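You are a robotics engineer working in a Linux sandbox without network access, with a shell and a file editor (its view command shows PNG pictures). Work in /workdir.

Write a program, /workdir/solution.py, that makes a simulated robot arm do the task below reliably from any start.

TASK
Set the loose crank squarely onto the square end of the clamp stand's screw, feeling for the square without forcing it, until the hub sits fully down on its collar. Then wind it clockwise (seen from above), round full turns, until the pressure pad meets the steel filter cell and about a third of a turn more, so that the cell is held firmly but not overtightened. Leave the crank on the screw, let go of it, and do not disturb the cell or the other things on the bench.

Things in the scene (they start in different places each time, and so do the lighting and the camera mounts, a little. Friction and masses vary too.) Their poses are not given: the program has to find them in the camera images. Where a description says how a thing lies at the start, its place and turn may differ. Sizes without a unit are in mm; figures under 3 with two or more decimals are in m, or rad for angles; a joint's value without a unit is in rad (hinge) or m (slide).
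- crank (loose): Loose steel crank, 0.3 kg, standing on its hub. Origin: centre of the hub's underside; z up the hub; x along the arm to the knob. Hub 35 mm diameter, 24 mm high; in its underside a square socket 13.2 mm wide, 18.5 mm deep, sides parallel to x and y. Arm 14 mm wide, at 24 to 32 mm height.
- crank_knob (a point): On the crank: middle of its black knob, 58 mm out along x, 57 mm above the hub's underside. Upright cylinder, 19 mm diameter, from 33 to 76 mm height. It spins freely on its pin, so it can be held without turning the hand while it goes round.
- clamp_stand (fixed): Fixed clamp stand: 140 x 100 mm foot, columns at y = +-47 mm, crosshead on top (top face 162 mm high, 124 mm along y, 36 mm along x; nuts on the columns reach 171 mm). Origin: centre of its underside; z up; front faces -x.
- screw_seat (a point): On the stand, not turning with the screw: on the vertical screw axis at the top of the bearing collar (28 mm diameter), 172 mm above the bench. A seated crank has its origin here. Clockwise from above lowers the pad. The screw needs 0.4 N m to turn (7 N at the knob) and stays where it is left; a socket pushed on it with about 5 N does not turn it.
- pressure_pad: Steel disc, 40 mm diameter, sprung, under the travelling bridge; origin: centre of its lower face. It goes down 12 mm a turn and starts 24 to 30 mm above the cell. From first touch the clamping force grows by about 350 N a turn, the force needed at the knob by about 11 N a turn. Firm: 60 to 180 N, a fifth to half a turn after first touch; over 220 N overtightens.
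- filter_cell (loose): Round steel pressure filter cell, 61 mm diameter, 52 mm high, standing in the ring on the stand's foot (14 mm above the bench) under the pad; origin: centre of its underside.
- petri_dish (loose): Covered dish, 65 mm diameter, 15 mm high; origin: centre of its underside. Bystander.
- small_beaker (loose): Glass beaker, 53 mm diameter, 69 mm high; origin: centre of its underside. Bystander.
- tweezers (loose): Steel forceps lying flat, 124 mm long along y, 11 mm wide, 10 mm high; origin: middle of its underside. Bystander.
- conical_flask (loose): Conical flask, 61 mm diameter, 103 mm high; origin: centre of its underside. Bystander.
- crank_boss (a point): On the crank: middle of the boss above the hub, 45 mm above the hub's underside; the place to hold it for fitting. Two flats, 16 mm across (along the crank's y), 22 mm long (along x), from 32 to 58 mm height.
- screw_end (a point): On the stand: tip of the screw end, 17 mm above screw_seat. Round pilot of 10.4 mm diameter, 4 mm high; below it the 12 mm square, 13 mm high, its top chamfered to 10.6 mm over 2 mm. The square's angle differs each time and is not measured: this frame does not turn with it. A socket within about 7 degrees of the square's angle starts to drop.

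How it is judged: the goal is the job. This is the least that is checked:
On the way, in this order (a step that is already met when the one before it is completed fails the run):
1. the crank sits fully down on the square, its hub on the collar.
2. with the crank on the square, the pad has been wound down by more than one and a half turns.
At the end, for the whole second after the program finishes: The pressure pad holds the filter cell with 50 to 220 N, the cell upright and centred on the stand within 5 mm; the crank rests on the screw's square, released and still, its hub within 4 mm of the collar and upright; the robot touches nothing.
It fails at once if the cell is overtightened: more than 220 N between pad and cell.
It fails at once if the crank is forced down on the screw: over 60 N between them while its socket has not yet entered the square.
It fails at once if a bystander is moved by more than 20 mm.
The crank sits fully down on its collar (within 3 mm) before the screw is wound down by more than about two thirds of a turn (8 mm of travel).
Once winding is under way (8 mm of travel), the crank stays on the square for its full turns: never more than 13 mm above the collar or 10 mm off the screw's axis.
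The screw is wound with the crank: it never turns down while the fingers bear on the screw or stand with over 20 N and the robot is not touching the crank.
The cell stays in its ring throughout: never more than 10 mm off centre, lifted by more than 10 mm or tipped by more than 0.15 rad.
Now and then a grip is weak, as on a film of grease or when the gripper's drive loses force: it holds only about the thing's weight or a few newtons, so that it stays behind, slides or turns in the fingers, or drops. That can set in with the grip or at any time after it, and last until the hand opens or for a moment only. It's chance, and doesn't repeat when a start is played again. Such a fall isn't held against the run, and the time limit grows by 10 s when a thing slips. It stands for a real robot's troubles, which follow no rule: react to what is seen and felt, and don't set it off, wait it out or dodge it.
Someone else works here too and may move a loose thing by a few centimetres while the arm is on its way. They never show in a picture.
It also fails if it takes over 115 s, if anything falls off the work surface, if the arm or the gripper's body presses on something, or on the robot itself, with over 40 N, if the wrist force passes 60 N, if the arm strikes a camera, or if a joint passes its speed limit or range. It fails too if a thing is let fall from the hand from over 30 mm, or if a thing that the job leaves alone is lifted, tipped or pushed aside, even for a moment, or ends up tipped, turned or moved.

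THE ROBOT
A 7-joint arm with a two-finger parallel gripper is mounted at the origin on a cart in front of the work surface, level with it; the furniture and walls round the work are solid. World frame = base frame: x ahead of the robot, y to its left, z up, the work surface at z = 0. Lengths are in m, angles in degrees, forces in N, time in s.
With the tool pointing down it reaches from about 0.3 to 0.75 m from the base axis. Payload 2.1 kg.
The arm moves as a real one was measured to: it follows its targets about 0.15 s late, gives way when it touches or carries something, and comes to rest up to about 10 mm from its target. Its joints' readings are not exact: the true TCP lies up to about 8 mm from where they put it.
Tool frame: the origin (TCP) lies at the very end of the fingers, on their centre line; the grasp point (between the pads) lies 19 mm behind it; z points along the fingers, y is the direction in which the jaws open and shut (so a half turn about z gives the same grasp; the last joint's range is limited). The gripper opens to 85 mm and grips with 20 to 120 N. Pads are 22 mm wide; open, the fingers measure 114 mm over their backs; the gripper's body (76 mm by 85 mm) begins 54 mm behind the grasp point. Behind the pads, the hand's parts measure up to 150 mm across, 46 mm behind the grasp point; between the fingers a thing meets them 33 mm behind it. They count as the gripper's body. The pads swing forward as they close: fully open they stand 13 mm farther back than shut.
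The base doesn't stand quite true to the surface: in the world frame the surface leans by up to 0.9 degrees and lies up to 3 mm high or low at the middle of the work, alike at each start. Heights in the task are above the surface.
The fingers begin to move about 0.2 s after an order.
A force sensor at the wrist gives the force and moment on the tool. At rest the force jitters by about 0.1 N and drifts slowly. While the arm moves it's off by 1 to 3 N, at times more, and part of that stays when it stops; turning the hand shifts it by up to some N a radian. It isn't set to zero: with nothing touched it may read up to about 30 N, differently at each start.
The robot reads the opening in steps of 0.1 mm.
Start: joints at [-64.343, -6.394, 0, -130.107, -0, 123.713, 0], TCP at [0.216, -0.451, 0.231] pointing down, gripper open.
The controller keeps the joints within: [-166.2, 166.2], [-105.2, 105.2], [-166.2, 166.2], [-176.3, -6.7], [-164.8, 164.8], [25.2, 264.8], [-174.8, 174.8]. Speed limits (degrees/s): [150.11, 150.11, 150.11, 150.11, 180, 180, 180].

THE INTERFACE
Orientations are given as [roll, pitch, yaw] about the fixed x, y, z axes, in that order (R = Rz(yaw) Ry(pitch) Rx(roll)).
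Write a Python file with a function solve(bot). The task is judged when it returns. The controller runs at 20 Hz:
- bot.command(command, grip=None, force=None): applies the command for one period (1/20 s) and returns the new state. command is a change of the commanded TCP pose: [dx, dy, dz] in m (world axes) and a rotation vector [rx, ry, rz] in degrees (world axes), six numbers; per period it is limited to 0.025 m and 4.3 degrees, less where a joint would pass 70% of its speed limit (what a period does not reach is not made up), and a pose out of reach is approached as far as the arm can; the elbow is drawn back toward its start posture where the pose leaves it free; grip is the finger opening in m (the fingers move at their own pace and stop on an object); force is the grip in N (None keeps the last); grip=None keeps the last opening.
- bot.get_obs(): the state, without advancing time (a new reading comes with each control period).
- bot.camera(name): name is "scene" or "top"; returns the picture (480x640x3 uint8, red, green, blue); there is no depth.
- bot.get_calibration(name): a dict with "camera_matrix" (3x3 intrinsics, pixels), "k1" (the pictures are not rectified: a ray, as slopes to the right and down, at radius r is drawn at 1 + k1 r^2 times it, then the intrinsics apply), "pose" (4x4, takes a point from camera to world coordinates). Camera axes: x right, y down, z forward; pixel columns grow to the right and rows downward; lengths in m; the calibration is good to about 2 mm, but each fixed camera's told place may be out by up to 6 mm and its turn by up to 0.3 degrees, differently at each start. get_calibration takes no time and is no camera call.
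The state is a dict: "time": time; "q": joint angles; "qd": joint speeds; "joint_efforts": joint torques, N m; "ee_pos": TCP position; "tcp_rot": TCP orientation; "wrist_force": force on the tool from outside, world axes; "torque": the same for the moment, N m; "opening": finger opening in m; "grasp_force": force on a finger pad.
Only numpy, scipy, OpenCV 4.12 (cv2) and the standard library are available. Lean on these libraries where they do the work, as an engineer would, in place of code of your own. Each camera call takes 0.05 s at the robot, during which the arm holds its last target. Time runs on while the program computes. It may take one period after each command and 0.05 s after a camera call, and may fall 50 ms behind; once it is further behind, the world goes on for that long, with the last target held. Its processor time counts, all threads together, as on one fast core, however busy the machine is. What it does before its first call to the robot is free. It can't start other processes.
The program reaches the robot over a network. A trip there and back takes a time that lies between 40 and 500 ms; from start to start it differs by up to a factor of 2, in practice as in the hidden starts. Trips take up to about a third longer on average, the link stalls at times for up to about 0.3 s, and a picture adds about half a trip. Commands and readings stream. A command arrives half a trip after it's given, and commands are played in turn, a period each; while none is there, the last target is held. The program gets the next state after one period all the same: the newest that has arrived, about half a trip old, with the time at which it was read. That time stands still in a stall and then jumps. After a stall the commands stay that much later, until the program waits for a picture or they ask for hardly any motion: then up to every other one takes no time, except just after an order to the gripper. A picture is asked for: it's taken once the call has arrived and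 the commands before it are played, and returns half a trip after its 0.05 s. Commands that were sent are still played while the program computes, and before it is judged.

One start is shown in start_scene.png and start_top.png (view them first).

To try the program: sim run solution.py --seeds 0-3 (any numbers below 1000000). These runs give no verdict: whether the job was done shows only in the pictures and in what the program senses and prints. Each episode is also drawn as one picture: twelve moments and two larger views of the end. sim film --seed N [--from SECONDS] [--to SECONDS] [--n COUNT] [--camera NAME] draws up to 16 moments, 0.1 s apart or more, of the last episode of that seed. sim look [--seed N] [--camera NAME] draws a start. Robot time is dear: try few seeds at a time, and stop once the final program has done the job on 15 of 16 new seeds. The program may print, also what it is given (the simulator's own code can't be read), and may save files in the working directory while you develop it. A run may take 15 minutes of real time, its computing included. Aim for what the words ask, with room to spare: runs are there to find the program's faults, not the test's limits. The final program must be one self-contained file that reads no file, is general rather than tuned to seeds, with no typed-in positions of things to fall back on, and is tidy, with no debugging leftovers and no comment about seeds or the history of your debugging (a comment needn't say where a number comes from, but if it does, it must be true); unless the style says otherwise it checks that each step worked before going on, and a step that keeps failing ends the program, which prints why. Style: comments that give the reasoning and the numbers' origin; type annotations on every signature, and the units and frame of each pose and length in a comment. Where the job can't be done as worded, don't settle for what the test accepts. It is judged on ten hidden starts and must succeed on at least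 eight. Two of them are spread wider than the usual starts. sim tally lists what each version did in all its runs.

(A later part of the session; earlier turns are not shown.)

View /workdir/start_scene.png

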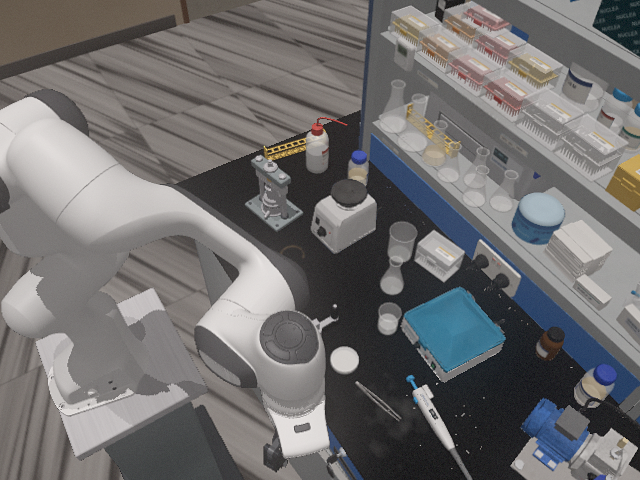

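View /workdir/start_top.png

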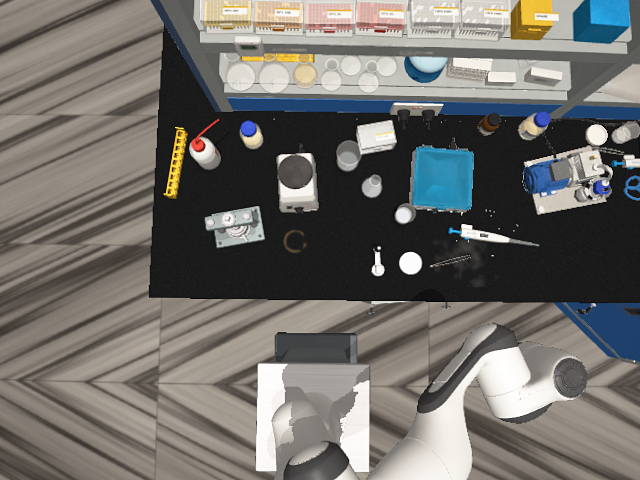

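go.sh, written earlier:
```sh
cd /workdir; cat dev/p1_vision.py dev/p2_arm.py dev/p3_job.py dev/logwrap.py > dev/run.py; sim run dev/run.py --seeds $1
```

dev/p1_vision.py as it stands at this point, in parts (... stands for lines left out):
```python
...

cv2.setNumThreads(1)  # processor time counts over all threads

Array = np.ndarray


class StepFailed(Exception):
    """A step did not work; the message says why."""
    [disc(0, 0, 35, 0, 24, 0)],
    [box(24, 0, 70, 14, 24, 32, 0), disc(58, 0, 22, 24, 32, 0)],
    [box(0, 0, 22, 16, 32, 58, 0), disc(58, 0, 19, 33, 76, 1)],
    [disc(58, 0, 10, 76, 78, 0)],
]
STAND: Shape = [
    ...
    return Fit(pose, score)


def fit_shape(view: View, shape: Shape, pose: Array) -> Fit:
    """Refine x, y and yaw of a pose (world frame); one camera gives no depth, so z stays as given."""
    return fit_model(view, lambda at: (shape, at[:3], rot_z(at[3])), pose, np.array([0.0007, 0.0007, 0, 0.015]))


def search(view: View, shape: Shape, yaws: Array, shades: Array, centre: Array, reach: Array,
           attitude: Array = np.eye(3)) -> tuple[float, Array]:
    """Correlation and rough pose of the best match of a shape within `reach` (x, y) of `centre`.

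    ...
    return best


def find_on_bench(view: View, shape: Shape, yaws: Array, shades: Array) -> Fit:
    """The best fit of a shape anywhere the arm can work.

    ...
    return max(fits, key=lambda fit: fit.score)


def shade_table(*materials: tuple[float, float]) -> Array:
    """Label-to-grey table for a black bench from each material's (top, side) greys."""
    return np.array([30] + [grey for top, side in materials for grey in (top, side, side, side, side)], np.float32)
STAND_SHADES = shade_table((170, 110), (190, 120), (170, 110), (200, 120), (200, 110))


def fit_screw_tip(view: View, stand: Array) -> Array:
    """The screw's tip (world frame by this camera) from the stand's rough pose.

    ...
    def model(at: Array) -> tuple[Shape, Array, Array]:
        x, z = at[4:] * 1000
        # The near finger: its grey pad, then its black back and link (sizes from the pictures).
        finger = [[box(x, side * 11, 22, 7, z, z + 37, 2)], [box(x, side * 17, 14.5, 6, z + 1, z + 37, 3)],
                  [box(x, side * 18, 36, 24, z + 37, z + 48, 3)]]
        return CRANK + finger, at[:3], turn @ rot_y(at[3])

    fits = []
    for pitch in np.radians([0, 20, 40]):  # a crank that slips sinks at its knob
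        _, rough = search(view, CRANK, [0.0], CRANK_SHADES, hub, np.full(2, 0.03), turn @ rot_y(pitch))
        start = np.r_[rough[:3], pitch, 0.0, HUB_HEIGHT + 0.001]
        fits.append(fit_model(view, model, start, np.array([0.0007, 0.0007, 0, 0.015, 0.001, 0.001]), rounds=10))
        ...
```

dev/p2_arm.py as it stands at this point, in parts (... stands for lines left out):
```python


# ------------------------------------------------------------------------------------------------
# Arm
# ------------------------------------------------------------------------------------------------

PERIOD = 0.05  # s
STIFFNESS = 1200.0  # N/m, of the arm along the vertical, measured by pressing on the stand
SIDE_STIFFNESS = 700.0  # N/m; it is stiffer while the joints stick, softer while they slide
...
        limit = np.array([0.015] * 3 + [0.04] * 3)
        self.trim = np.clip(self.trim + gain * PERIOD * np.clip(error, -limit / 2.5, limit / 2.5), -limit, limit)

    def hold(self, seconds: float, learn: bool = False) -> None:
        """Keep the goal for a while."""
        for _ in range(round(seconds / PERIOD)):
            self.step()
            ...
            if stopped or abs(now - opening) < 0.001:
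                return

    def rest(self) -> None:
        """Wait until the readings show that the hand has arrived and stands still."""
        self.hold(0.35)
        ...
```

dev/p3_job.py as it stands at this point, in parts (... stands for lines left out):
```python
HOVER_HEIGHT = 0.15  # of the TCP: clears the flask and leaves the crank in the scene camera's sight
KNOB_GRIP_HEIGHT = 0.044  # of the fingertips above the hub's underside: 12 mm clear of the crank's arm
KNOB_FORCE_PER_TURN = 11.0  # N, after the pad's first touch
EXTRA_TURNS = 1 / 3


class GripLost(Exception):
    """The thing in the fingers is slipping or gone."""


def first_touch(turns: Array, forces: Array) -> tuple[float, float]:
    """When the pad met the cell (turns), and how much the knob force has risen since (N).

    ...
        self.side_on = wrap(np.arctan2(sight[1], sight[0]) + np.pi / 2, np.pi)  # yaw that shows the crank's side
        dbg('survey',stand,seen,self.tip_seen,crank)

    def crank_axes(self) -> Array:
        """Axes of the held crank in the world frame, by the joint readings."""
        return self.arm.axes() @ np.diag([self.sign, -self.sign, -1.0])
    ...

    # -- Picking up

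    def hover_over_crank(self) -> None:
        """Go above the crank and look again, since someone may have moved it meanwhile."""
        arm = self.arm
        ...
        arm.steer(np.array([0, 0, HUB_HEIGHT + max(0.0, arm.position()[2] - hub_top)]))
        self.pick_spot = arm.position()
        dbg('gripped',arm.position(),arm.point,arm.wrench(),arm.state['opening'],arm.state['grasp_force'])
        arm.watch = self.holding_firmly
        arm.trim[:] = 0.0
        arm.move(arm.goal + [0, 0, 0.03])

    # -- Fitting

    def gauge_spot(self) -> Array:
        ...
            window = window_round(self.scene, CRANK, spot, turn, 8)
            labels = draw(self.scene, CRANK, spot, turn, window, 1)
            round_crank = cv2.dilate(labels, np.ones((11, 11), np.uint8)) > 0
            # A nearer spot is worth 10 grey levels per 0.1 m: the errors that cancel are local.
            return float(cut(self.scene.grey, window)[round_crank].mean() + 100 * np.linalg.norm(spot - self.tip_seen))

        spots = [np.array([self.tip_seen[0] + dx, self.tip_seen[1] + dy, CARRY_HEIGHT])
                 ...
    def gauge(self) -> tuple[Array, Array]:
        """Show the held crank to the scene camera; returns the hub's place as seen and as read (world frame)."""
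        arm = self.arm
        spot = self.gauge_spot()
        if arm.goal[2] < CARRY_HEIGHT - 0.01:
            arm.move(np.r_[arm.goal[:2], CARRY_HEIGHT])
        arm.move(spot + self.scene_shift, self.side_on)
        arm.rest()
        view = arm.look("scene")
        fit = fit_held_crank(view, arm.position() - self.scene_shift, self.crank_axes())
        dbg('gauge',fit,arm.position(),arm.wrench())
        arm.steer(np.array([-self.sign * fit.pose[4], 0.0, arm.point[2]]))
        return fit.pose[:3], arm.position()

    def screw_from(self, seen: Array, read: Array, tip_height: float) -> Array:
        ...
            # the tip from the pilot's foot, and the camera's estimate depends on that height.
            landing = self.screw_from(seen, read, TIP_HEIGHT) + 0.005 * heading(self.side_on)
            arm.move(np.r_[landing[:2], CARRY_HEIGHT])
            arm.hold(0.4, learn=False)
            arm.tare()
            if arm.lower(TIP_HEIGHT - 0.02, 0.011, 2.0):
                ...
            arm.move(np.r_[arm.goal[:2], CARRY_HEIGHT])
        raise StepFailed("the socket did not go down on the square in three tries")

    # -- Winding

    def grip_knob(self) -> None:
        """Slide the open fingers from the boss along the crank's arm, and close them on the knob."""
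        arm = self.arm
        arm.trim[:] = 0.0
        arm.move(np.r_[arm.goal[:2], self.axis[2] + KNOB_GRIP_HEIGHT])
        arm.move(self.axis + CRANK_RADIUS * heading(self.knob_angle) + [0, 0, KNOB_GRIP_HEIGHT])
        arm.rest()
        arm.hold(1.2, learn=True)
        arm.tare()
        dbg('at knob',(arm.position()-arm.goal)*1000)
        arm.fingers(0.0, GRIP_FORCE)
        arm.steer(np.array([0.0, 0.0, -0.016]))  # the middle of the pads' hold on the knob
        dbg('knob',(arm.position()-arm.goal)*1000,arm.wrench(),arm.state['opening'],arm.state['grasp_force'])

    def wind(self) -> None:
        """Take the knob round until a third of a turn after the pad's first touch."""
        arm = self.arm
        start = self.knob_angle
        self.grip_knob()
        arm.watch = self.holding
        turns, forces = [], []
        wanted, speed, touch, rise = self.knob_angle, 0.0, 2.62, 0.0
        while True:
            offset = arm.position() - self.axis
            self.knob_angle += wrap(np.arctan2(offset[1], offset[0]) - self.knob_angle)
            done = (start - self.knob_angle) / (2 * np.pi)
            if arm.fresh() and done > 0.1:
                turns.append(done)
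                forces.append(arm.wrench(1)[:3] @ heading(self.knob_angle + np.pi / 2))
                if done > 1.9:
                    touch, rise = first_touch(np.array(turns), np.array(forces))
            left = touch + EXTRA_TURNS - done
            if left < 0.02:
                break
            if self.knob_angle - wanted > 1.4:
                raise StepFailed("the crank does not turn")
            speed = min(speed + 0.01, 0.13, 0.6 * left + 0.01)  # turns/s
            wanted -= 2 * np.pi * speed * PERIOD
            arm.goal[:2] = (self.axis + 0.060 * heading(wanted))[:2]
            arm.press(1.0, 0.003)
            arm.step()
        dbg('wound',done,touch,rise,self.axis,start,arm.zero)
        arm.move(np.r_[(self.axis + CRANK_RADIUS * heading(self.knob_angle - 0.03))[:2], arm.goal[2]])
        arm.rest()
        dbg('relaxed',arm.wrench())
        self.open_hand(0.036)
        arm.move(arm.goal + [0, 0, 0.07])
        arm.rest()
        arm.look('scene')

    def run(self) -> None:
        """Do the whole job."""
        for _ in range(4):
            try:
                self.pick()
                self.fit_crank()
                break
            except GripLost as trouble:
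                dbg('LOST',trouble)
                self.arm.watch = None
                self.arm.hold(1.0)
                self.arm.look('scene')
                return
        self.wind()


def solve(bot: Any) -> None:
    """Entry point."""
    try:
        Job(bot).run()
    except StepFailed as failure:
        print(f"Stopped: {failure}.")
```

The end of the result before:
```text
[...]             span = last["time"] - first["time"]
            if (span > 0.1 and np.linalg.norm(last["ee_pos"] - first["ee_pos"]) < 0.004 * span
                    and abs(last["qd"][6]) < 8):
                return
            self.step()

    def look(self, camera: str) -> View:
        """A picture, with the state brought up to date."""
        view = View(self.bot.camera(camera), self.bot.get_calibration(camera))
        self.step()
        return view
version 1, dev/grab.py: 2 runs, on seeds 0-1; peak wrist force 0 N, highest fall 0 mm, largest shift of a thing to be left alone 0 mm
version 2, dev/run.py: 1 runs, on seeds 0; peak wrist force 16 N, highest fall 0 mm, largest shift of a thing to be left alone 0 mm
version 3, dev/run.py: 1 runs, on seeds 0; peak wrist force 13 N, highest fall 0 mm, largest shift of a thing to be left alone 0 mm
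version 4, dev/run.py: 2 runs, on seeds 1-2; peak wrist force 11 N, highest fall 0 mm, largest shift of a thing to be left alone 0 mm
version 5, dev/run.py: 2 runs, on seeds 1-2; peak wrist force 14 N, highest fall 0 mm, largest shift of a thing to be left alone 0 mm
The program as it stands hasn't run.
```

```bash
cd /workdir; python3 - <<'E'
s=open('dev/p1_vision.py').read()
s=s.replace("disc(58, 0, 10, 76, 78, 0)","disc(58, 0, 10, 76, 76.5, 0)")
s=s.replace('''        finger = [[box(x, side * 11, 22, 7, z, z + 37, 2)], [box(x, side * 17, 14.5, 6, z + 1, z + 37, 3)],
                  [box(x, side * 18, 36, 24, z + 37, z + 48, 3)]]''','''        finger = [[box(x, side * 11, 22, 7, z, z + 37, 2)], [box(x, side * 17, 13, 6, z + 14.8, z + 45, 3)],
                  [box(x, side * 18, 36, 24, z + 44, z + 55, 3)]]''')
a=s.index("    fits = []\n    for pitch in")
s=s[:a]+'''    # A crank that turns in the fingers sinks at its knob.
    matches = [(*search(view, CRANK, [0.0], CRANK_SHADES, hub, np.full(2, 0.035), turn @ rot_y(pitch)), pitch)
               for pitch in np.radians([0, 12, 24, 36, 48])]
    _, rough, pitch = max(matches, key=lambda match: match[0])
    dbg('held',[round(m[0],2) for m in matches])
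    fits = [fit_model(view, model, np.r_[rough[:3], pitch, x, HUB_HEIGHT + 0.001],
                      np.array([0.0007, 0.0007, 0, 0.015, 0.001, 0.001])) for x in (-0.004, 0.004)]
    return max(fits, key=lambda fit: fit.score)
'''
a=s.index("def fit_shape(");b=s.index("def search(")
s=s[:a]+'''def fit_shape(view: View, shape: Shape, pose: Array, attitude: Array = LEVEL) -> Fit:
    """Refine x, y and yaw of a pose (world frame); one camera gives no depth, so z stays as given."""
    return fit_model(view, lambda at: (shape, at[:3], rot_z(at[3]) @ attitude), pose, np.array([0.0007, 0.0007, 0, 0.015]))


'''+s[b:]
s=s.replace("attitude: Array = np.eye(3)","attitude: Array = LEVEL").replace("Array = np.ndarray\n","Array = np.ndarray\nLEVEL = np.eye(3)\n")
a=s.index("def find_on_bench(");b=s.index("def shade_table(")
s=s[:a]+s[b:]
s=s.replace('''def fit_screw_tip(''','''# Patches of the bench, as (centre x, centre y, reach x, reach y) in the world frame, that cover the
# arm's reach. Each is searched on its own, as the parallax changes across the bench.
BENCH_TILES = [np.array([0.5, y, 0.25, 0.125]) for y in (-0.375, -0.125, 0.125, 0.375)]


def find_stand(view: View) -> Fit:
    """The stand's pose in the top camera. It looks alike from front and back, so half a turn is searched."""
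    yaws, small = np.radians(np.arange(-90, 90, 15)), view.halved()
    matches = [search(small, STAND, yaws, STAND_SHADES, np.r_[tile[:2], 0.0], tile[2:]) for tile in BENCH_TILES]
    fits = []
    for _, pose in sorted(matches, key=lambda match: -match[0])[:2]:
        _, pose = search(small, STAND, pose[3] + np.radians(np.arange(-15, 16, 5)), STAND_SHADES, pose[:3], np.full(2, 0.025))
        fits.append(fit_shape(view, STAND, pose))
    return max(fits, key=lambda fit: fit.score)


@dataclass
class Sighting:
    """The crank on the bench."""
    pose: Array  # [x, y, z, yaw], world frame
    rest: Rest
    quality: float  # the mean of the template's correlation and the fit's score

    def axes(self) -> Array:
        """The crank's axes in the world frame."""
        return rot_z(self.pose[3]) @ self.rest.attitude

    def place_of(self, point: Array) -> Array:
        """World place of a point given in the crank's frame."""
        return self.pose[:3] + self.axes() @ point


def find_crank(view: View, rests: list[Rest], tiles: list[Array], yaws: Array) -> Sighting:
    """The best match of the crank, resting in one of the given ways, within the tiles."""
    matches = [(*search(view, CRANK, yaws, CRANK_SHADES, np.r_[tile[:2], rest.height], tile[2:], rest.attitude), rest)
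               for rest in rests for tile in tiles]
    sightings = []
    for _, pose, rest in sorted(matches, key=lambda match: -match[0])[:3]:
        match, pose = search(view, CRANK, pose[3] + np.radians([-10, -5, 0, 5, 10]), CRANK_SHADES, pose[:3],
                             np.full(2, 0.015), rest.attitude)
        fit = fit_shape(view, CRANK, pose, rest.attitude)
        sightings.append(Sighting(fit.pose, rest, (match + fit.score) / 2))
        dbg('  sight',fit.pose,rest.name,round(match,2),round(fit.score,2))
    return max(sightings, key=lambda sighting: sighting.quality)


def fit_screw_tip(''')
s=s.replace('''

# ------------------------------------------------------------------------------------------------
# Vision''','''

class Rest:
    """A way the crank can lie still on the bench."""

    def __init__(self, name: str, down: tuple[float, float, float]) -> None:
        """`down` points at the bench, in the crank's frame."""
        up = -np.array(down) / np.linalg.norm(down)
        across = np.cross(up, [1.0, 0.0, 0.0])
        across /= np.linalg.norm(across)
        self.name = name
        self.attitude = np.array([np.cross(across, up), across, up])  # the crank's axes at yaw 0, world frame
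        corners = np.vstack([np.c_[p.outline, np.full(len(p.outline), z)]
                             for layer in CRANK for p in layer for z in (p.bottom, p.top)])
        self.height = float(-(corners @ up).min())  # of the crank's origin above the bench


UPRIGHT = Rest("upright", (0, 0, -1))
LEANING = Rest("leaning", (24, 0, -51.5))  # on the hub's rim and the arm's end, 51.5 mm out and 24 mm up from it
LYING = [Rest("lying", (0.11, side, 0.02)) for side in (-1, 1)]  # on the sides of the hub and the thinner knob


# ------------------------------------------------------------------------------------------------
# Vision''')
open('dev/p1_vision.py','w').write(s)

s=open('dev/p2_arm.py').read()
s=s.replace('''    def hold(self, seconds: float, learn: bool = False) -> None:
        """Keep the goal for a while."""''','''    def hold(self, seconds: float, learn: bool = False) -> None:
        """Keep the goal for a while; with `learn`, close in on it."""''')
s=s.replace('''    def rest(self)''','''    def grip(self, force: float) -> None:
        """Close the fingers and wait for the grip to build up, if it does."""
        self.fingers(0.0, force)
        for _ in range(10):
            if self.state["grasp_force"] > force / 2:
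                return
            self.step()

    def rest(self)''')
open('dev/p2_arm.py','w').write(s)

s=open('dev/p3_job.py').read()
a=s.index("def first_touch(");b=s.index("    def crank_axes(")
s=s[:a]+'''def turns_past_touch(turns: Array, forces: Array) -> float:
    """How far the last sample is past the pad's first touch, in turns; not above 0 if there is none yet.

    The knob force (N) is fitted as a steady part, a ripple that repeats every turn (sensor bias and
    an off-centre circle), and a ramp, whose start is the one that fits best. The turn since that
    start and the force gained since then each tell how firm the clamp is; their mean is returned.
    """
    angle = 2 * np.pi * turns
    basis = np.column_stack([np.ones_like(turns), np.cos(angle), np.sin(angle), np.cos(2 * angle), np.sin(2 * angle)])
    starts = np.arange(1.85, 2.7, 0.01)  # 24 to 30 mm at 12 mm a turn, with room for the socket's play
    columns = np.column_stack([forces, np.maximum(turns[:, None] - starts, 0)])
    columns -= basis @ np.linalg.lstsq(basis, columns, rcond=None)[0]
    forces, ramps = columns[:, 0], columns[:, 1:]
    slopes = np.clip(forces @ ramps / ((ramps ** 2).sum(0) + 1e-9), 0.8 * KNOB_FORCE_PER_TURN, 1.6 * KNOB_FORCE_PER_TURN)
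    errors = forces[:, None] - slopes * ramps
    best = int(np.argmin(np.sqrt(0.25 + errors ** 2).sum(0)))  # grows only linearly for spikes
    return float((turns[-1] - starts[best]) * (1 + slopes[best] / KNOB_FORCE_PER_TURN) / 2)


class Job:
    """The steps of the task and what has been learned on the way."""

    def __init__(self, bot: Any) -> None:
        self.arm = Arm(bot)
        self.home = (self.arm.goal.copy(), self.arm.yaw)  # from here the arm hides none of the bench
        self.sign = 1.0  # +1 if the held crank's x axis is the tool's, -1 if it is the opposite
        self.turned = 0.0  # pitch by which the held crank has turned in the fingers
        self.pick_spot = np.zeros(3)  # hub's place when it was picked up: known to be free, world frame
        self.seat = np.zeros(3)  # the screw's seat by the joint readings, world frame
        self.knob_angle = 0.0  # world yaw of the seated crank, not wrapped

        top, self.scene = self.arm.look("top"), self.arm.look("scene")
        stand = find_stand(top)
        if stand.score < 0.6:
            raise StepFailed("the clamp stand was not found")
        _, rough = search(self.scene, STAND, [stand.pose[3]], STAND_SHADES, stand.pose[:3], np.full(2, 0.03))
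        seen = fit_shape(self.scene, STAND, rough)
        self.tip_seen = fit_screw_tip(self.scene, seen.pose)  # by the scene camera
        # The cameras err independently, so their mean is the best guess: this is added to what the
        # scene camera sees, and taken from what the top camera sees.
        self.scene_shift = (stand.pose - seen.pose)[:3] / 2
        sight = self.tip_seen - self.scene.place
        self.side_on = wrap(np.arctan2(sight[1], sight[0]) + np.pi / 2, np.pi)  # yaw that shows the crank's side
        self.crank = self.crank_from_above(top, [UPRIGHT])
        dbg('survey',stand,seen,self.tip_seen)

    def crank_from_above(self, top: View, rests: list[Rest]) -> Sighting:
        """Find the crank anywhere on the bench in a picture from the top camera."""
        crank = find_crank(top, rests, BENCH_TILES, ALL_YAWS)
        if crank.quality < GOOD_SIGHTING:
            raise StepFailed("the crank was not found on the bench")
        crank.pose[:3] -= self.scene_shift
        return crank

'''+s[b:]
s=s.replace("self.axis","self.seat")
s=s.replace("EXTRA_TURNS = 1 / 3\n","EXTRA_TURNS = 1 / 3\nALL_YAWS = np.radians(np.arange(0, 360, 15))\nGOOD_SIGHTING = 0.72  # the crank rates about 0.8 to 0.95, other things on the bench up to about 0.68\nBOSS_MIDDLE = np.array([0.0, 0.0, 0.045])  # crank's frame\n")
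a=s.index("    def hover_over_crank(");b=s.index("    # -- Fitting")
s=s[:a]+'''    def look_again(self) -> bool:
        """Check the crank's pose with the scene camera and bring it up to date; True if it was as thought."""
        view, old = self.arm.look("scene"), self.crank
        place = (old.pose[:3] - self.scene_shift)[:2]
        new = find_crank(view, [old.rest], [np.r_[place, 0.01, 0.01]], old.pose[3:])
        if new.quality < 0.8:
            new = find_crank(view, [UPRIGHT, LEANING, *LYING], [np.r_[place, 0.08, 0.08]], ALL_YAWS)
        if new.quality < GOOD_SIGHTING:  # hidden, or far away: clear the top camera's view
            self.arm.move(np.r_[self.arm.goal[:2], self.home[0][2]], pitch=0.0)
            self.arm.move(*self.home, speed=0.25)
            self.crank = self.crank_from_above(self.arm.look("top"), [UPRIGHT, LEANING, *LYING])
            return True
        new.pose[:3] += self.scene_shift
        change = new.pose - old.pose
        if new.rest is old.rest and np.linalg.norm(change[:2]) < 0.006 and abs(wrap(change[3])) < 0.1:
            return True
        self.crank = new
        return False

    def hover(self) -> None:
        """Go above the crank with the jaws across its flats."""
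        arm = self.arm
        goal = np.r_[self.crank.place_of(BOSS_MIDDLE)[:2], HOVER_HEIGHT]
        if np.linalg.norm((goal - arm.goal)[:2]) > 0.1:  # a long way: keep above the stand and the bottles
            arm.move(np.r_[arm.goal[:2], max(arm.goal[2], self.home[0][2])])
            goal_on_way = np.r_[goal[:2], self.home[0][2]]
            arm.move(goal_on_way, self.side_on + wrap(self.crank.pose[3] - self.side_on, np.pi), 0.0, speed=0.25)
        arm.move(goal, self.side_on + wrap(self.crank.pose[3] - self.side_on, np.pi), 0.0)
        arm.rest()

    def pick(self) -> None:
        """Grip the boss with the fingertips down on the hub, and lift the crank off the bench."""
        arm = self.arm
        arm.step(grip=0.042, force=20.0)
        self.hover()
        for _ in range(3):  # someone may have moved it meanwhile
            settled = self.look_again()
            if not settled or arm.goal[2] > HOVER_HEIGHT + 0.01:
                self.hover()
            if settled:
                break
        crank = self.crank
        if crank.rest in LYING:
            raise StepFailed("the crank lies on its side")
        self.sign, self.turned = float(np.sign(np.cos(crank.pose[3] - arm.yaw))), 0.0
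        lean = float(np.arccos(crank.rest.attitude[2, 2]))
        arm.move(crank.place_of(np.array([0, 0, 0.10])), pitch=self.sign * lean)
        arm.hold(0.3)
        arm.tare()
        if arm.lower(crank.place_of(np.array([0, 0, 0.045]))[2], 0.035, 4.0):
            raise GripLost("the fingers met something on the way down")
        # Nearly shut, the fingers centre the boss and can then feel for the top of the hub. A grip
        # that deep has the most pad on the flats, and the hub's height in the hand is known.
        arm.hold(0.2)
        arm.fingers(0.021)
        if not arm.lower(crank.place_of(np.array([0, 0, 0.010]))[2], 0.012, 2.0):
            raise GripLost("the hub was not under the fingers")
        arm.ease(-1.0)
        dbg('hub top',arm.position(),arm.wrench())
        arm.grip(GRIP_FORCE)
        arm.steer(np.array([0, 0, HUB_HEIGHT + 0.0005]))
        self.pick_spot = arm.position() - [0, 0, crank.rest.height]
        dbg('gripped',arm.position(),arm.wrench(),arm.state['opening'],arm.state['grasp_force'])
        if arm.state["opening"] > 0.019:
            raise GripLost("the fingers are not on the flats")
        arm.watch = self.holding_firmly
        arm.trim[:] = 0.0
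        arm.move(arm.goal + [0, 0, 0.03], pitch=0.0)

    def put_down(self) -> None:
        """Stand a badly held crank where it was picked up, leaning the hand to set it upright."""
        arm = self.arm
        arm.watch = self.holding
        yaw = self.side_on + wrap(self.crank.pose[3] - self.side_on, np.pi)
        pitch = -self.sign * min(self.turned, np.radians(40))
        if np.linalg.norm((arm.goal - self.pick_spot)[:2]) > 0.02:
            arm.move(np.r_[self.pick_spot[:2], arm.goal[2]], yaw, pitch)
        if arm.goal[2] > self.pick_spot[2] + 0.05:
            arm.move(self.pick_spot + [0, 0, 0.04], yaw, pitch)
            arm.hold(0.4)
            arm.tare()
        while arm.wrench()[2] < 3.0 and arm.goal[2] > self.pick_spot[2] - 0.004:
            arm.goal[2] -= 0.02 * PERIOD
            arm.step()
        arm.ease(0.0)

    def start_over(self) -> None:
        """After a slip or a miss: free the hand and find out where the crank is now."""
        arm = self.arm
        carrying, arm.watch = arm.watch is not None, None
        if carrying and arm.state["opening"] > 0.011:
            try:
                self.put_down()
            except GripLost as trouble:
                print(f"While putting the crank down: {trouble}.")
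        self.open_hand()
        arm.trim[:] = 0.0
        if arm.goal[2] < HOVER_HEIGHT:
            back = arm.wanted_axes()[:, 2]
            arm.move(arm.goal - 0.06 * back)
            arm.move(np.r_[arm.goal[:2], max(arm.goal[2], HOVER_HEIGHT)], pitch=0.0)
        else:
            arm.move(arm.goal + [0, 0, 0.04])

'''+s[b:]
s=s.replace("+ 100 * np.linalg.norm(spot - self.tip_seen))","+ 50 * np.linalg.norm(spot - self.tip_seen))").replace("worth 10 grey","worth 5 grey")
s=s.replace('''        spot = self.gauge_spot()
''','''        arm.watch = self.holding_firmly
''').replace("arm.move(spot + self.scene_shift, self.side_on)","arm.move(self.gauge_spot() + self.scene_shift, self.side_on)")
s=s.replace('''        arm.steer(np.array([-self.sign * fit.pose[4], 0.0, arm.point[2]]))
''','''        pitch, finger_x, finger_z = fit.pose[3:]
        if fit.score < 0.5 or abs(pitch) > np.radians(4.5) or abs(finger_x) > 0.013 or finger_z > HUB_HEIGHT + 0.008:
            self.turned = max(float(pitch), 0.0)
            raise GripLost("the crank sits badly in the fingers")
        arm.steer(np.array([-self.sign * finger_x, 0.0, max(finger_z, HUB_HEIGHT)]))
''').replace("        return fit.pose[:3], arm.position()","        return fit.pose[:3], arm.position()")
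s=s.replace("arm.hold(0.4, learn=False)","arm.hold(0.4)")
a=s.index("    # -- Winding")
s=s[:a]+'''    # -- Winding

    def knob_place(self, angle: float, height: float) -> Array:
        """World place on the knob's circle at `angle`, `height` above the seat."""
        return self.seat + CRANK_RADIUS * heading(angle) + [0, 0, height]

    def holding_knob(self) -> None:
        """Raise GripLost if the grip is weak or the knob has slid away from the pads' middle."""
        self.holding_firmly()
        if abs(np.linalg.norm((self.arm.position() - self.seat)[:2]) - CRANK_RADIUS) > 0.009:
            raise GripLost("the knob has slid in the fingers")

    def grip_knob(self) -> None:
        """Bring the open fingers, level with the knob or from above, to either side of it and close them."""
        arm = self.arm
        arm.move(self.knob_place(self.knob_angle, max(arm.goal[2] - self.seat[2], KNOB_GRIP_HEIGHT)),
                 self.side_on + wrap(self.knob_angle - self.side_on, np.pi) if arm.goal[2] > self.seat[2] + 0.08 else None)
        arm.rest()
        arm.tare()
        if arm.lower(self.seat[2] + KNOB_GRIP_HEIGHT + 0.001, 0.04, 5.0):
            raise GripLost("the fingers met something on the way down to the knob")
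        arm.hold(1.0, learn=True)
        arm.tare()
        dbg('at knob',(arm.position()-arm.goal)*1000)
        arm.grip(GRIP_FORCE)
        arm.steer(np.array([0.0, 0.0, -0.016]))  # the middle of the pads' hold on the knob
        arm.trim[:2] = 0.0
        arm.watch = self.holding_knob
        dbg('knob',(arm.position()-arm.goal)*1000,arm.wrench(),arm.state['opening'],arm.state['grasp_force'])

    def turn_knob(self, start: float, samples: list[tuple[float, float]]) -> None:
        """Take the knob round until a third of a turn after the pad's first touch.

        `start` is the crank's yaw when it was seated. `samples` gathers (turns, knob force in N).
        """
        arm = self.arm
        height = arm.goal[2]
        gripped_at = wanted = self.knob_angle
        speed, past = 0.0, -1.0  # turns/s, turns
        while past < EXTRA_TURNS - 0.015:  # the arm goes on by about that much
            offset = arm.position() - self.seat
            self.knob_angle += wrap(np.arctan2(offset[1], offset[0]) - self.knob_angle)
            done = (start - self.knob_angle) / (2 * np.pi)
            force = float(arm.wrench(1)[:3] @ heading(self.knob_angle + np.pi / 2))
            if arm.fresh() and gripped_at - self.knob_angle > 0.3:  # the play has been taken up
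                samples.append((done, force))
                if done > 1.9:
                    past = turns_past_touch(*np.array(samples).T)
            if self.knob_angle - wanted > 1.5 or force > 25.0:
                raise StepFailed("the crank is too hard to turn")
            if done > 3.0:
                raise StepFailed("the pad has not met the cell after three turns")
            speed = min(speed + 0.01, 0.13, 0.5 * (EXTRA_TURNS - past) + 0.01)
            wanted -= 2 * np.pi * speed * PERIOD
            # The soft arm trails its goal by some 15 mm, so a slightly wider circle pulls along the tangent.
            arm.goal[:2] = (self.seat + (CRANK_RADIUS + 0.002) * heading(wanted))[:2]
            arm.press(1.0, 0.003)  # a light push keeps the hub on its collar
            arm.goal[2] = np.clip(arm.goal[2], height - 0.006, height + 0.003)
            arm.step()
        dbg('wound',done,past,force,self.seat,start,arm.zero)

    def leave_knob(self, opening: float) -> None:
        """Take the pull off the knob, let go and lift the fingers clear of it."""
        arm = self.arm
        arm.watch = None
        arm.move(np.r_[arm.position()[:2], arm.goal[2]])
        arm.rest()
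        dbg('relaxed',arm.wrench())
        self.open_hand(opening)
        arm.trim[:] = 0.0
        arm.move(np.r_[arm.goal[:2], self.seat[2] + 0.10])

    def wind(self) -> None:
        """Wind the pad down on the cell, gripping the knob anew after a slip, and let go."""
        arm = self.arm
        start, samples = self.knob_angle, []
        arm.trim[:] = 0.0
        arm.move(np.r_[arm.goal[:2], self.seat[2] + KNOB_GRIP_HEIGHT])
        for _ in range(4):
            kept = len(samples)
            try:
                self.grip_knob()
                self.turn_knob(start, samples)
                self.leave_knob(0.036)
                return
            except GripLost as trouble:
                print(f"Winding: {trouble}; gripping again.")
                dbg('LOST',trouble)
                if len(samples) > kept:
                    # The last second's readings may be of a sliding knob. The crank stays where
                    # it is left, which is between where the hand was then and where it is now.
                    del samples[max(kept + 1, len(samples) - 20):]
                    then = start - 2 * np.pi * samples[-1][0]
                    self.knob_angle += min(then - self.knob_angle, 0.15)
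                self.leave_knob(0.042)
                arm.fingers(0.065)
        raise StepFailed("the knob slipped from the fingers four times")

    def check_result(self) -> None:
        """Look whether the crank is still on the screw."""
        arm = self.arm
        arm.move(arm.goal + [0, 0, 0.04])
        view = arm.look("scene")
        seat = self.tip_seen - [0, 0, TIP_HEIGHT - SEAT_HEIGHT]
        match, pose = search(view, CRANK, self.knob_angle + np.radians([-10, 0, 10]), CRANK_SHADES, seat, np.full(2, 0.006))
        dbg('final',match,pose-np.r_[seat,self.knob_angle],fit_shape(view,CRANK,pose))

    def run(self) -> None:
        """Do the whole job."""
        for _ in range(5):
            try:
                self.pick()
                self.fit_crank()
                break
            except GripLost as trouble:
                print(f"Fitting: {trouble}; starting over.")
                dbg('LOST',trouble)
                self.start_over()
        else:
            raise StepFailed("the crank could not be picked up and carried in five tries")
        self.wind()
        self.check_result()


def solve(bot: Any) -> None:
    """Entry point."""
    try:
        Job(bot).run()
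    except StepFailed as failure:
        print(f"Stopped: {failure}.")
'''
open('dev/p3_job.py','w').write(s)
E
sed -i 's/^    _L.notes.append.*/    _L.notes.append((len(_L.rows),tuple(str(x) if isinstance(x,Exception) else x for x in a))); print("%.1f"%_L.b.get_obs()["time"],*a)/' dev/logwrap.py
bash dev/go.sh 179,181,211,131 2>&1 | cut -c1-230
```

```text
seed 179: ran (70.33 s, 3.81 s of it while the program computed)
  peaks (forces smoothed over 0.04 s; joint_speed as a share of its limit): {'wrist_N': 12.35, 'joint_speed': 0.44}
  printed:
    4.3   sight [ 0.6365 -0.1658  0.      3.6187] upright 0.93 0.92
    4.4   sight [ 0.3935 -0.4787  0.      1.8866] upright 0.7 0.65
    4.4   sight [0.6233 0.0853 0.     0.2753] upright 0.63 0.82
    4.4 survey Fit(pose=array([ 0.5283,  0.2982,  0.    , -0.2586]), score=0.9425361595917936) Fit(pose=array([ 0.5201,  0.2914,  0.    , -0.2685]), score=0.8278723100477514) [0.52   0.2909 0.189 ]
    9.3   sight [ 0.6283 -0.1651  0.      3.6224] upright 0.91 0.9
    10.7   sight [ 0.6284 -0.1651  0.      3.6211] upright 0.93 0.9
    15.7 hub top [ 0.6324 -0.1616  0.0368] [-0.8628  0.2592  4.9031  0.0307  0.3201 -0.0051]
    16.4 gripped [ 0.6337 -0.1623  0.0127] [-0.4178 -0.3841  2.3165 -0.1766  0.1682 -0.0091] 0.014497000000000001 80.43729543685913
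    20.9 held [0.57, 0.37, 0.19, 0.2, 0.33]
    21.1 gauge Fit(pose=array([ 0.5324,  0.0728,  0.2088, -0.0232,  0.0023,  0.0241]), score=0.717566176473596) [0.5427 0.091  0.2088] [ 0.5269  0.2995 -2.7296  0.0147 -0.1382  0.1714]
    25.0 touch [0.5349 0.3057 0.198 ] [0.528  0.3007 0.198 ] [-0.5053 -0.5637  4.8968 -0.0594  0.2699  0.0101]
    33.5 pilot 157 [-1.01    5.3378 -3.7683] [ 1.5136  2.6762  2.5024  0.9305 -0.4442 -0.0006]
    36.5 square 54.51629873978712 [ 0.47    6.4086 -5.2048] [ 1.787   0.3624  3.5988  0.0958 -0.4937  0.1461]
    38.3 seated 28 0 [  1.301    6.8024 -16.6003] [-0.03   -0.8583  7.0993 -0.2611  0.0692  0.13  ]
    42.2 at knob [-1.9062  0.4489 -0.2167]
    43.1 knob [-0.0059 -0.2353  0.2278] [-0.2235  0.4557  0.3276  0.1336  0.004   0.0093] 0.016226 78.07639002799988
    65.2 wound 2.616298995095138 0.3187687013782436 11.56589994469254 [0.5293 0.3075 0.1814] 1.7640168495106758 [-9.5421 -7.4795 -1.7435  0.124  -0.2498  0.1684]
    66.3 relaxed [ 4.581   0.6582 -0.726   0.3311 -1.4074  0.0575]
    68.8 final 0.40264958143234253 [0.0059 0.0059 0.     0.1745] Fit(pose=array([  0.523 ,   0.2969,   0.172 , -14.4437]), score=0.7952401850703061)
    /workdir/data/r229793_967.pkl
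seed 181: ran (58.65 s, 2.4 s of it while the program computed)
  peaks (forces smoothed over 0.04 s; joint_speed as a share of its limit): {'wrist_N': 12.2, 'joint_speed': 0.42}
  printed:
    2.7   sight [ 0.5875 -0.0827  0.      3.555 ] upright 0.94 0.95
    2.7   sight [ 0.3882 -0.4655  0.      1.7019] upright 0.66 0.6
    2.8   sight [0.63   0.0274 0.     6.009 ] upright 0.64 0.75
    2.8 survey Fit(pose=array([0.4695, 0.2929, 0.    , 0.0716]), score=0.8816352324107009) Fit(pose=array([0.4733, 0.2923, 0.    , 0.0624]), score=0.766851452569012) [0.4727 0.2916 0.189 ]
    7.1   sight [ 0.5916 -0.0814  0.      3.549 ] upright 0.88 0.93
    12.0 hub top [ 0.5898 -0.0842  0.0356] [-1.2007 -0.5088  6.7386 -0.214   0.4625 -0.026 ]
    12.6 gripped [ 0.5908 -0.0837  0.0118] [ 0.7572 -0.5638 -0.065  -0.156  -0.0598 -0.0121] 0.014497000000000001 79.72441792488098
    16.6 held [0.7, 0.58, 0.41, 0.41, 0.46]
    16.7 gauge Fit(pose=array([ 0.5252,  0.0845,  0.2087, -0.0061,  0.0006,  0.0247]), score=0.8573079030021346) [0.5303 0.0878 0.2087] [-0.4263 -0.3122 -1.9959  0.0249 -0.0709  0.0558]
    20.8 touch [0.4846 0.2936 0.1974] [0.4745 0.2875 0.1974] [-0.708  -1.325   5.8849 -0.2608  0.3339  0.0138]
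    23.9 pilot 49 [ 1.0639  1.9208 -4.0142] [ 0.9598  1.1312  3.7332  0.489  -0.2319 -0.0056]
    26.3 square 44.39498438967875 [ 0.7239  2.4995 -5.7114] [ 1.9221  0.8616  1.4917  0.3839 -0.6685  0.0913]
    27.7 seated 21 0 [  1.0234   3.5356 -16.6227] [-0.7495 -0.375   5.035  -0.1354  0.0241  0.1093]
    31.1 at knob [-0.3042 -1.5983  0.2009]
    31.9 knob [ 0.149  -1.0664  0.4631] [-0.2617  0.2938  0.2352  0.0895  0.0204  0.0036] 0.016359000000000002 78.09909224510193
    53.9 wound 2.607696078730833 0.31972419864210755 11.25206234554391 [0.4755 0.291  0.1808] 1.98109805233315 [ 1.0157 12.8746 -5.9262 -0.4895  0.0367  0.0326]
    55.0 relaxed [ 4.2536  0.5202  0.0397  0.1798 -1.426   0.0074]
    57.2 final 0.48419061303138733 [0.0011 0.0082 0.     0.1745] Fit(pose=array([  0.4753,   0.2974,   0.172 , -14.2657]), score=0.6888374601979592)
    /workdir/data/r229762_99.pkl
seed 211: stopped at 115.01 s: out of time (115.01 s, 13.51 s of it while the program computed)
  peaks (forces smoothed over 0.04 s; joint_speed as a share of its limit): {'wrist_N': 16.04, 'joint_speed': 0.37}; upsets: ['crank was moved 22 mm at 6.4 s']
  printed:
    2.6   sight [0.5221 0.0969 0.     4.8117] upright 0.93 0.94
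    2.6   sight [ 0.4429 -0.4178  0.      1.1513] upright 0.7 0.68
    2.7   sight [0.6583 0.4118 0.     3.2739] upright 0.63 0.63
    2.7 survey Fit(pose=array([0.4437, 0.259 , 0.    , 0.0979]), score=0.9138328484974472) Fit(pose=array([0.4391, 0.2491, 0.    , 0.0893]), score=0.799142563522561) [0.4386 0.2493 0.189 ]
    7.7   sight [0.5384 0.1001 0.     4.8256] upright 0.5 0.82
    9.1   sight [0.5379 0.0997 0.     3.9581] upright 0.72 0.67
    9.2   sight [0.5452 0.113  0.0075 4.1225] leaning 0.7 0.73
    9.3   sight [0.536  0.0795 0.0181 2.7929] lying 0.62 0.51
    22.8   sight [0.5425 0.1053 0.     4.8152] upright 0.93 0.94
    22.8   sight [0.5403 0.1135 0.0075 4.8592] leaning 0.77 0.73
    22.9   sight [0.6748 0.4079 0.0075 3.0936] leaning 0.69 0.66
    32.9 hub top [0.5412 0.099  0.0334] [-0.7964 -0.2679  7.9462 -0.0559  0.3307  0.0007]
    33.7 gripped [0.5422 0.0989 0.0095] [-0.3683 -0.1661  4.965  -0.0046  0.2359  0.0047] 0.014231 82.34220537459805
    38.2 held [0.67, 0.56, 0.48, 0.36, 0.43]
    38.4 gauge Fit(pose=array([0.4385, 0.078 , 0.2087, 0.0201, 0.008 , 0.024 ]), score=0.7874628540536669) [0.4608 0.0899 0.2087] [ 0.6626  0.494  -3.7019  0.0853  0.0996 -0.1147]
    42.7 touch [0.4597 0.2634 0.1979] [0.4502 0.2569 0.1979] [-1.0324 -0.67    6.3881 -0.2477  0.3783  0.0211]
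    51.4 pilot 161 [ 0.379   6.1201 -3.5948] [ 1.2681  6.4805  0.0961  2.0147 -0.479  -0.0832]
    52.7 square 18.887138376047517 [ 0.6248  7.7478 -5.0109] [-0.3549 -0.4902  6.1912 -0.2134  0.1383  0.0551]
    63.6 held [0.71, 0.59, 0.5, 0.43, 0.49]
    63.8 gauge Fit(pose=array([0.4486, 0.0863, 0.2077, 0.015 , 0.0084, 0.0251]), score=0.8099444387122178) [0.4638 0.1011 0.2077] [ 0.0086 -0.2059 -0.1208 -0.1986 -0.0145  0.0189]
    67.5 touch [0.4562 0.2614 0.1968] [0.45   0.2567 0.1968] [-0.2192 -0.9788  4.5795 -0.1963  0.124   0.0139]
    77.5 pilot 186 [ 0.4885  6.619  -4.0597] [ 1.4375  4.9983  1.9076  1.6458 -0.4801 -0.0635]
    81.7 square 82.88791084859261 [ 0.4167  7.299  -5.2405] [ 1.1443  1.6981  2.0124  0.7596 -0.4339  0.1461]
    86.3 seated 84 0 [  1.3345   8.7022 -16.6773] [-4.505  -0.7259  9.1268  0.0157  1.1659  0.1997]
    90.0 at knob [ 2.3506  1.6626 -2.5795]
    90.9 knob [ 0.4254  1.0862 -0.4228] [-0.0658 -0.2765  0.0597 -0.0448 -0.0395 -0.0088] 0.016492 78.09066653251648
    113.9 wound 2.7458960598814546 0.3202148392641715 11.457944570092879 [0.4513 0.2654 0.1801] -1.7460441859940863 [-3.2795 -6.1247 -4.8959  0.0191 -0.1371  0.0724]
    /workdir/data/r229933_333.pkl
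seed 131: ran (57.87 s, 3.42 s of it while the program computed)
  peaks (forces smoothed over 0.04 s; joint_speed as a share of its limit): {'wrist_N': 11.77, 'joint_speed': 0.23}
  printed:
    3.8   sight [ 0.5225 -0.0279  0.      5.2403] upright 0.92 0.93
    3.9   sight [ 0.4432 -0.4185  0.      1.1494] upright 0.68 0.69
    3.9   sight [0.558  0.1561 0.     3.2205] upright 0.66 0.81
    3.9 survey Fit(pose=array([ 0.539 ,  0.2165,  0.    , -0.24  ]), score=0.8515391444752802) Fit(pose=array([ 0.5397,  0.2195,  0.    , -0.2473]), score=0.821934324679723) [0.5393 0.2192 0.189 ]
    8.1   sight [ 0.5235 -0.0239  0.      5.2529] upright 0.91 0.89
    13.2 hub top [ 0.5235 -0.0275  0.0345] [-1.3563  0.6066  6.9068  0.2213  0.3855 -0.0009]
    13.8 gripped [ 0.5245 -0.028   0.0105] [0.0397 0.4803 2.9247 0.2151 0.047  0.0031] 0.014497000000000001 80.54841483627797
    17.5 held [0.65, 0.5, 0.31, 0.15, 0.09]
    17.7 gauge Fit(pose=array([ 0.5315,  0.0484,  0.2099, -0.0006, -0.0016,  0.0241]), score=0.8235967260521895) [0.5384 0.0541 0.2099] [ 0.3579  0.3118 -2.8607  0.0526  0.1741 -0.1774]
    21.4 touch [0.5497 0.2213 0.1985] [0.5433 0.2165 0.1985] [-0.7595 -0.582   5.4815 -0.0969  0.2077 -0.0021]
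    24.3 pilot 46 [-0.128   1.6991 -4.0475] [ 0.5043  2.42    3.3756  0.8707 -0.1803 -0.0117]
    25.8 square 21.528164322848706 [-0.03    3.0915 -5.0849] [ 1.6488  1.1574  1.4494  0.6086 -0.6894  0.1062]
    27.7 seated 32 0 [  1.4401   3.5952 -16.7881] [-1.2405 -1.0682  6.48   -0.1255  0.1471  0.1571]
    31.2 at knob [-0.2768 -1.8627 -0.1057]
    31.9 knob [0.4015 0.1669 0.3992] [ 0.5963  0.0599  0.242   0.0037 -0.2136  0.0048] 0.016359000000000002 78.08444023132324
    53.1 wound 2.467658816672376 0.31856771848108734 11.344623187462709 [0.5447 0.2201 0.1817] -0.8351078550692299 [-4.8711  9.6904  3.7505  0.1964  0.034   0.1484]
    54.2 relaxed [-1.9412 -1.7834  1.3582 -0.6597  0.4558  0.0142]
    56.4 final 0.5059862732887268 [-0.0017 -0.0034  0.      0.1745] Fit(pose=array([  0.539 ,   0.2198,   0.172 , -16.0349]), score=0.6509130106144068)
    /workdir/data/r229756_504.pkl
seed 131 drawn, picture: /workdir/pics/film_12_131.png
seed 179 drawn, picture: /workdir/pics/film_12_179.png
seed 181 drawn, picture: /workdir/pics/film_12_181.png
seed 211 drawn, picture: /workdir/pics/film_12_211.png
4 run
```

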